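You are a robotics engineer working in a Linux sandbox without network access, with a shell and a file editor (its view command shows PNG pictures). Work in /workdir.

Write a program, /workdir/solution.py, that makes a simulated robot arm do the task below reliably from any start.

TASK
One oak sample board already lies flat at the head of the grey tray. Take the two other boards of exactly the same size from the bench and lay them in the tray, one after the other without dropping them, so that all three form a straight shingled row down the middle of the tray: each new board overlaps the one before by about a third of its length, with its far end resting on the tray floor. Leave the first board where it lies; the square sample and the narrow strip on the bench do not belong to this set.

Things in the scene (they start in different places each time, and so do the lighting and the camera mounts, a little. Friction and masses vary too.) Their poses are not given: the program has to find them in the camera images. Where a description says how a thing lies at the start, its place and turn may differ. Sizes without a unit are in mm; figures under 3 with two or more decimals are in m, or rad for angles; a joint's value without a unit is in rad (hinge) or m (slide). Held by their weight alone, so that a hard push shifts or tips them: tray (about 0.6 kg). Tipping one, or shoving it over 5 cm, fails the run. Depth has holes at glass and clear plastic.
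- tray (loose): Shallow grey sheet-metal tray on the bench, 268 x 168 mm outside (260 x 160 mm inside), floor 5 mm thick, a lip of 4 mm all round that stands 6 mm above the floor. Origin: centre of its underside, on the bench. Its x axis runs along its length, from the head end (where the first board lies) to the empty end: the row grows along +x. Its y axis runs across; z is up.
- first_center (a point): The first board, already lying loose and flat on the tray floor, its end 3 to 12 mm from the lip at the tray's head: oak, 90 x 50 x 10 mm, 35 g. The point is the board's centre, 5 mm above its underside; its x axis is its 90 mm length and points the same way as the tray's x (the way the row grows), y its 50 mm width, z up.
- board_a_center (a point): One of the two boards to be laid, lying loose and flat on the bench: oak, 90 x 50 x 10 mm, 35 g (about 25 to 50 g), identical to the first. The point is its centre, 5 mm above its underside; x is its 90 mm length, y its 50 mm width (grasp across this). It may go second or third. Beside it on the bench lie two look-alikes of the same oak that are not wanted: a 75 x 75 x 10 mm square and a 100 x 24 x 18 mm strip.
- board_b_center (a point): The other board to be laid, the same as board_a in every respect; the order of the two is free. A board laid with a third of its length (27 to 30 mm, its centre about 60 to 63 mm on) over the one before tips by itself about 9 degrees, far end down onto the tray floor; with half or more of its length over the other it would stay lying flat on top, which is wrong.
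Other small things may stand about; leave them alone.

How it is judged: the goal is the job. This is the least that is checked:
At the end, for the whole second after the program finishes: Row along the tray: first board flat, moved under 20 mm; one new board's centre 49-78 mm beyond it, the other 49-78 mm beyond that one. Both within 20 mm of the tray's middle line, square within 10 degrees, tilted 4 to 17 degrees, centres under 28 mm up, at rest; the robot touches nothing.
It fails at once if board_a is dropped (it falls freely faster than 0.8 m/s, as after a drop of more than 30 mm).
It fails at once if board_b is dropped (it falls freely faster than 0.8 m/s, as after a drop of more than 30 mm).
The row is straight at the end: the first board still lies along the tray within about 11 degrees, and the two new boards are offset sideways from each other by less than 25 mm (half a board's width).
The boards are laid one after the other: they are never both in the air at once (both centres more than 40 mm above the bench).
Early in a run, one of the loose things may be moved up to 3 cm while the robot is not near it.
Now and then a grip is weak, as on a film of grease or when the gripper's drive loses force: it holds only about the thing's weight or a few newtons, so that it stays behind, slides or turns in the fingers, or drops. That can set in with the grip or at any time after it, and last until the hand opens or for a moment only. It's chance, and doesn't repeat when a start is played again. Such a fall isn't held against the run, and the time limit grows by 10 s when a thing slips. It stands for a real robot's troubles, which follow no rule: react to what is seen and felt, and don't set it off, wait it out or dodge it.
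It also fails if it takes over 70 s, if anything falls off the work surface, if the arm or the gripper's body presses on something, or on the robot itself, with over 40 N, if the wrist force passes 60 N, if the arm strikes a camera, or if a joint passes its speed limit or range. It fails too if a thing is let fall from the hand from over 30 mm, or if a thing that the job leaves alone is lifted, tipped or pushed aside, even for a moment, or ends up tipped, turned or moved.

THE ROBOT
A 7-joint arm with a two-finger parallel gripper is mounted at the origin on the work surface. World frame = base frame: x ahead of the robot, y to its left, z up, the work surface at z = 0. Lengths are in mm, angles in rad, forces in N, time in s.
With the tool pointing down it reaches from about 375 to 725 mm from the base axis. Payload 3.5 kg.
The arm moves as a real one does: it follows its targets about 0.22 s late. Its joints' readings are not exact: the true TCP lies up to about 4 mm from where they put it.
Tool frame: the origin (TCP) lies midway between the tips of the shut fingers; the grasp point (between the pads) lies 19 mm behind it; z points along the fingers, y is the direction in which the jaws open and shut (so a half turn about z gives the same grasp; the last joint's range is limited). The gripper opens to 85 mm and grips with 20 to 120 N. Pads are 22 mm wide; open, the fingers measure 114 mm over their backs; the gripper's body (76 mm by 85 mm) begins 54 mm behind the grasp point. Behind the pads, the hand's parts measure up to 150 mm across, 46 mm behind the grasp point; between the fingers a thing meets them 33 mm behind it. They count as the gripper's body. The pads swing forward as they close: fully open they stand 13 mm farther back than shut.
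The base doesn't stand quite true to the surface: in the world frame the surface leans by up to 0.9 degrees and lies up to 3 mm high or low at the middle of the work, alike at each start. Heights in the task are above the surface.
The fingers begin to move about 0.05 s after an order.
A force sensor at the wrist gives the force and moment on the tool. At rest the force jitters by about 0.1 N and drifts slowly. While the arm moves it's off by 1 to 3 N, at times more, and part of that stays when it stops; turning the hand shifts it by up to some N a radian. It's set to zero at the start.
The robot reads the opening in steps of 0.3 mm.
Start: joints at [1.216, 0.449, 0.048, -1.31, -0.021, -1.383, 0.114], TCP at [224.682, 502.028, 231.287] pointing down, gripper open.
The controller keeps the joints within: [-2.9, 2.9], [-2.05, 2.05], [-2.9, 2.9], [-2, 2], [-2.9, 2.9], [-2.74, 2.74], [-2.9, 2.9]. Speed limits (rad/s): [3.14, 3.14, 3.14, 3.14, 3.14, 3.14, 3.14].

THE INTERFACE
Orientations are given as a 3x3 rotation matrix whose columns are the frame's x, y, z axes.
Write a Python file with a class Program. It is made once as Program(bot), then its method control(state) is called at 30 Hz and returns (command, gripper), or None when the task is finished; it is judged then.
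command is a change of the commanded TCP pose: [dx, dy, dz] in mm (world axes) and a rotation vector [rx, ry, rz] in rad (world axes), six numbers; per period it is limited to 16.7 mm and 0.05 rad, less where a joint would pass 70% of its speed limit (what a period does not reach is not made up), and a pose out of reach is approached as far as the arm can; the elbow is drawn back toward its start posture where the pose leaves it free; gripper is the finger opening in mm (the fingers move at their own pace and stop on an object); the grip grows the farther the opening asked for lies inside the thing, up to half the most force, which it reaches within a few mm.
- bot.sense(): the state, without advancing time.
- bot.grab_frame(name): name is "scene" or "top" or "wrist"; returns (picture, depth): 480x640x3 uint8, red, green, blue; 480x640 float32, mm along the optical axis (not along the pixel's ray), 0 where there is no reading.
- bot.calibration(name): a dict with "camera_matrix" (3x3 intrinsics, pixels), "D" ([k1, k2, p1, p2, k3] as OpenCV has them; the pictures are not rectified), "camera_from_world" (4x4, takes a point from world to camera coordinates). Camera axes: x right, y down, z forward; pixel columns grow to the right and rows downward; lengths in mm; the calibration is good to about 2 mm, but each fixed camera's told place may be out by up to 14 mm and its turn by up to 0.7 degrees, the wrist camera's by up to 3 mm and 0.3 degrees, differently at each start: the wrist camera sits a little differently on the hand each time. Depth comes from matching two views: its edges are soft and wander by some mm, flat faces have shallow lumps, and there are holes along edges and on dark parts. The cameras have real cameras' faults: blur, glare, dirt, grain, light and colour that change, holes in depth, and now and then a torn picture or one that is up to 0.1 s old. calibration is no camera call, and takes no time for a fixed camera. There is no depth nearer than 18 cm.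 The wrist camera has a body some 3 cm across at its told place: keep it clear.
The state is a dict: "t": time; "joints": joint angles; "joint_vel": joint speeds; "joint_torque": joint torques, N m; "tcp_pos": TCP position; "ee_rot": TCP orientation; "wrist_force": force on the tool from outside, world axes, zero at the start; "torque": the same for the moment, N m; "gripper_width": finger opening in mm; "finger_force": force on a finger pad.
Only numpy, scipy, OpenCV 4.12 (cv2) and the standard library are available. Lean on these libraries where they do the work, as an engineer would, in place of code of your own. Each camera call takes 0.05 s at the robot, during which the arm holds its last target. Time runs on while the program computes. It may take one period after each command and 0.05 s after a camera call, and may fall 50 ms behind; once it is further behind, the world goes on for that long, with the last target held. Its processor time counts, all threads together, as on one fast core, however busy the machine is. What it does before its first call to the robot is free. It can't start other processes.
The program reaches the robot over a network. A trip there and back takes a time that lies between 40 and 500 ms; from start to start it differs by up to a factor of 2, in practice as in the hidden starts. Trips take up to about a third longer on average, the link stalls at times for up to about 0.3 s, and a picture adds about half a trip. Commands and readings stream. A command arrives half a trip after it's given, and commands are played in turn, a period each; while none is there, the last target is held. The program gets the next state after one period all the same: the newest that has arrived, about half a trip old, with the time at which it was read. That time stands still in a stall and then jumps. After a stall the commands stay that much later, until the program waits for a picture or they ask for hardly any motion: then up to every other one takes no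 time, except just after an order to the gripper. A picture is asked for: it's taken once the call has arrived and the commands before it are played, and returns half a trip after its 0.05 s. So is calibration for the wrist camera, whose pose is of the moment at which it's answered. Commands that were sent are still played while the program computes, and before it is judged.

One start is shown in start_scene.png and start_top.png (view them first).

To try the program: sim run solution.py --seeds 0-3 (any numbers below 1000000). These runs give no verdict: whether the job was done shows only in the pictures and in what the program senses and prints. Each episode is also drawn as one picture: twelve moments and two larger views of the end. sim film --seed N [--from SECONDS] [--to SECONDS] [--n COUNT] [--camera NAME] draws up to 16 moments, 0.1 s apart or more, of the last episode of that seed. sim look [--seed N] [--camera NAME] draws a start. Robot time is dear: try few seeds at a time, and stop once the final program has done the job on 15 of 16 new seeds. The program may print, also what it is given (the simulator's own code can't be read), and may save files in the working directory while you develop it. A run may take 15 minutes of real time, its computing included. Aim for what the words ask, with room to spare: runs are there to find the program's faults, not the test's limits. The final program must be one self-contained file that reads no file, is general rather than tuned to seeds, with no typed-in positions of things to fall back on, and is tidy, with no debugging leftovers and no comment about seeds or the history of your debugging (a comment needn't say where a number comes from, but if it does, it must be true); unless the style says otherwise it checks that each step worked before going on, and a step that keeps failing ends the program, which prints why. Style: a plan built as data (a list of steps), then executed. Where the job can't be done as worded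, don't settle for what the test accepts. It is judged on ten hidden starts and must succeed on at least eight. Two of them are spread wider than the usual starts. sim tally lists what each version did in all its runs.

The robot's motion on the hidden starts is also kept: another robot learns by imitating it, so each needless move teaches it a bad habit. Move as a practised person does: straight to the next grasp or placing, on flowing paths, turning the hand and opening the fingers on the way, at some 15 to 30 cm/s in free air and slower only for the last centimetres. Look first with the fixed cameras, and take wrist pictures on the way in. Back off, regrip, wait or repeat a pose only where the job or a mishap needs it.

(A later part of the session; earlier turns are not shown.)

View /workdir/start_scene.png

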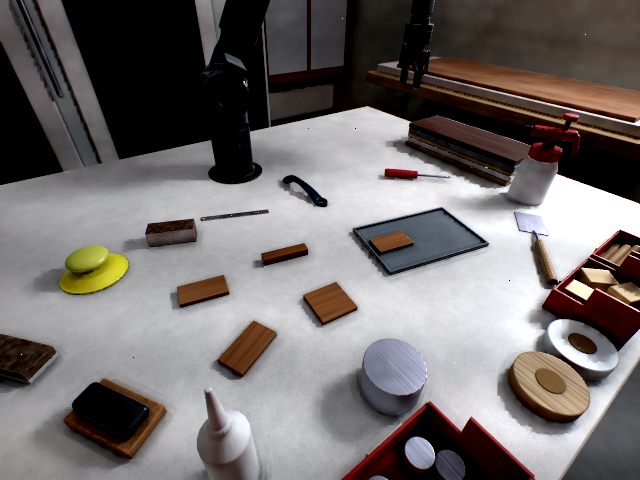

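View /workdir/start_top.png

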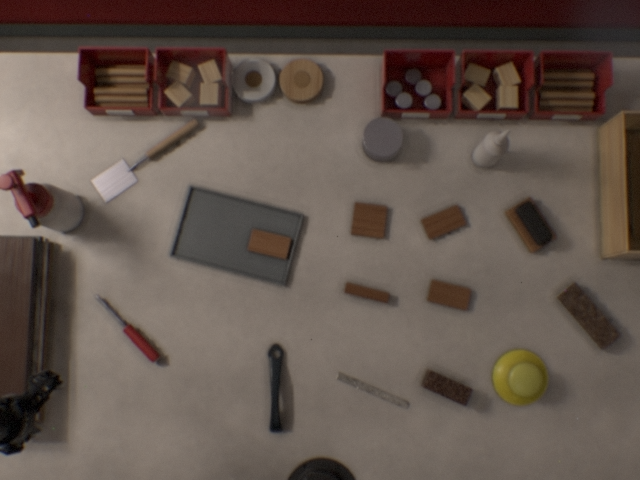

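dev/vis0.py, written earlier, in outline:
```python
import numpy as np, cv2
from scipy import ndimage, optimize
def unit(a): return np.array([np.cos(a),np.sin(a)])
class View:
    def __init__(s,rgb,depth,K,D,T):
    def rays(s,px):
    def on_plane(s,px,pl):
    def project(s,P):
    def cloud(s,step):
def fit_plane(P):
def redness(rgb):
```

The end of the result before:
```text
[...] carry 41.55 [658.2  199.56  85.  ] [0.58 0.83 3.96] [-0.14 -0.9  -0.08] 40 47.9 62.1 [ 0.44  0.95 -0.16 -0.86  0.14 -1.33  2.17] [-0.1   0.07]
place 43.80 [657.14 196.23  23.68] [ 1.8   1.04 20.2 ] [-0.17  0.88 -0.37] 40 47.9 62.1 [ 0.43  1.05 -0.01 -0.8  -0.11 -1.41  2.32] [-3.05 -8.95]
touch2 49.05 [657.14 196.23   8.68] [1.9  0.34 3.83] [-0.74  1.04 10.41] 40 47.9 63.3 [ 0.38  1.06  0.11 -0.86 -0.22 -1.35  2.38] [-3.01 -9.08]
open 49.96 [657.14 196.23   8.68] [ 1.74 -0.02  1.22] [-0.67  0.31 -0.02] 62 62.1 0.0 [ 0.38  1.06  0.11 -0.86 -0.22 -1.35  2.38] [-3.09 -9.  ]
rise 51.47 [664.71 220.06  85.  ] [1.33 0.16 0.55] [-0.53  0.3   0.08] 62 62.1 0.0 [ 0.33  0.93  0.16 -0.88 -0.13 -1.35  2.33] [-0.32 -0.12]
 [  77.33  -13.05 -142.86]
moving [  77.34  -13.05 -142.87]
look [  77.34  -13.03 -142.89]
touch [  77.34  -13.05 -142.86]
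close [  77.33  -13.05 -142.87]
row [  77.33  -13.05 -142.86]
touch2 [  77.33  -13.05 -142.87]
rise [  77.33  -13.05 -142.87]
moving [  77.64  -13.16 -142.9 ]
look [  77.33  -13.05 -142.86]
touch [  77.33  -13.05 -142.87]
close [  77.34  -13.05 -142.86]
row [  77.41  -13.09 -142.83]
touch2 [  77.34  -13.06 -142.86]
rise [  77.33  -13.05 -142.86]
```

```bash
cd /workdir; cat > dev/t4.py <<'E'
import pickle,glob,sys
sys.path.insert(0,'dev')
from vis0 import *
rows=[]
for j,f in enumerate(sorted(glob.glob('dev/e1_*.pkl'))):
    log,pics=pickle.load(open(f,'rb'));A=[];B=[]
    for tag,fr,c,a,b,e in [p for p in pics if p[0] in('look','row','rise')][3:]:
        v=View(*fr,c['camera_matrix'],c['D'],np.linalg.inv(c['camera_from_world']))
        vv,uu=np.mgrid[0:480,0:640];P=v.T[:3,3]+v.rays(np.c_[uu.ravel(),vv.ravel()])*v.depth.reshape(-1,1)
        h=(P[:,2]-(2.3+.004*(P[:,0]-507)-.0114*P[:,1])).reshape(480,640)
        im=cv2.applyColorMap(np.clip((h+5)*7,0,255).astype(np.uint8),cv2.COLORMAP_TURBO);im[v.depth==0]=0
        r=redness(v.rgb);r-=np.median(r[v.depth>0])
        cv2.drawContours(im,cv2.findContours((r>.15).astype(np.uint8),cv2.RETR_LIST,cv2.CHAIN_APPROX_NONE)[0],-1,(255,255,255))
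        A.append(im);B.append(cv2.cvtColor(np.clip(r*300+60,0,255).astype(np.uint8),cv2.COLOR_GRAY2BGR))
    rows+=[np.hstack(A),np.hstack(B)]
cv2.imwrite('dev/a.png',np.vstack(rows))
E
python3 dev/t4.py
```

View /workdir/dev/a.png

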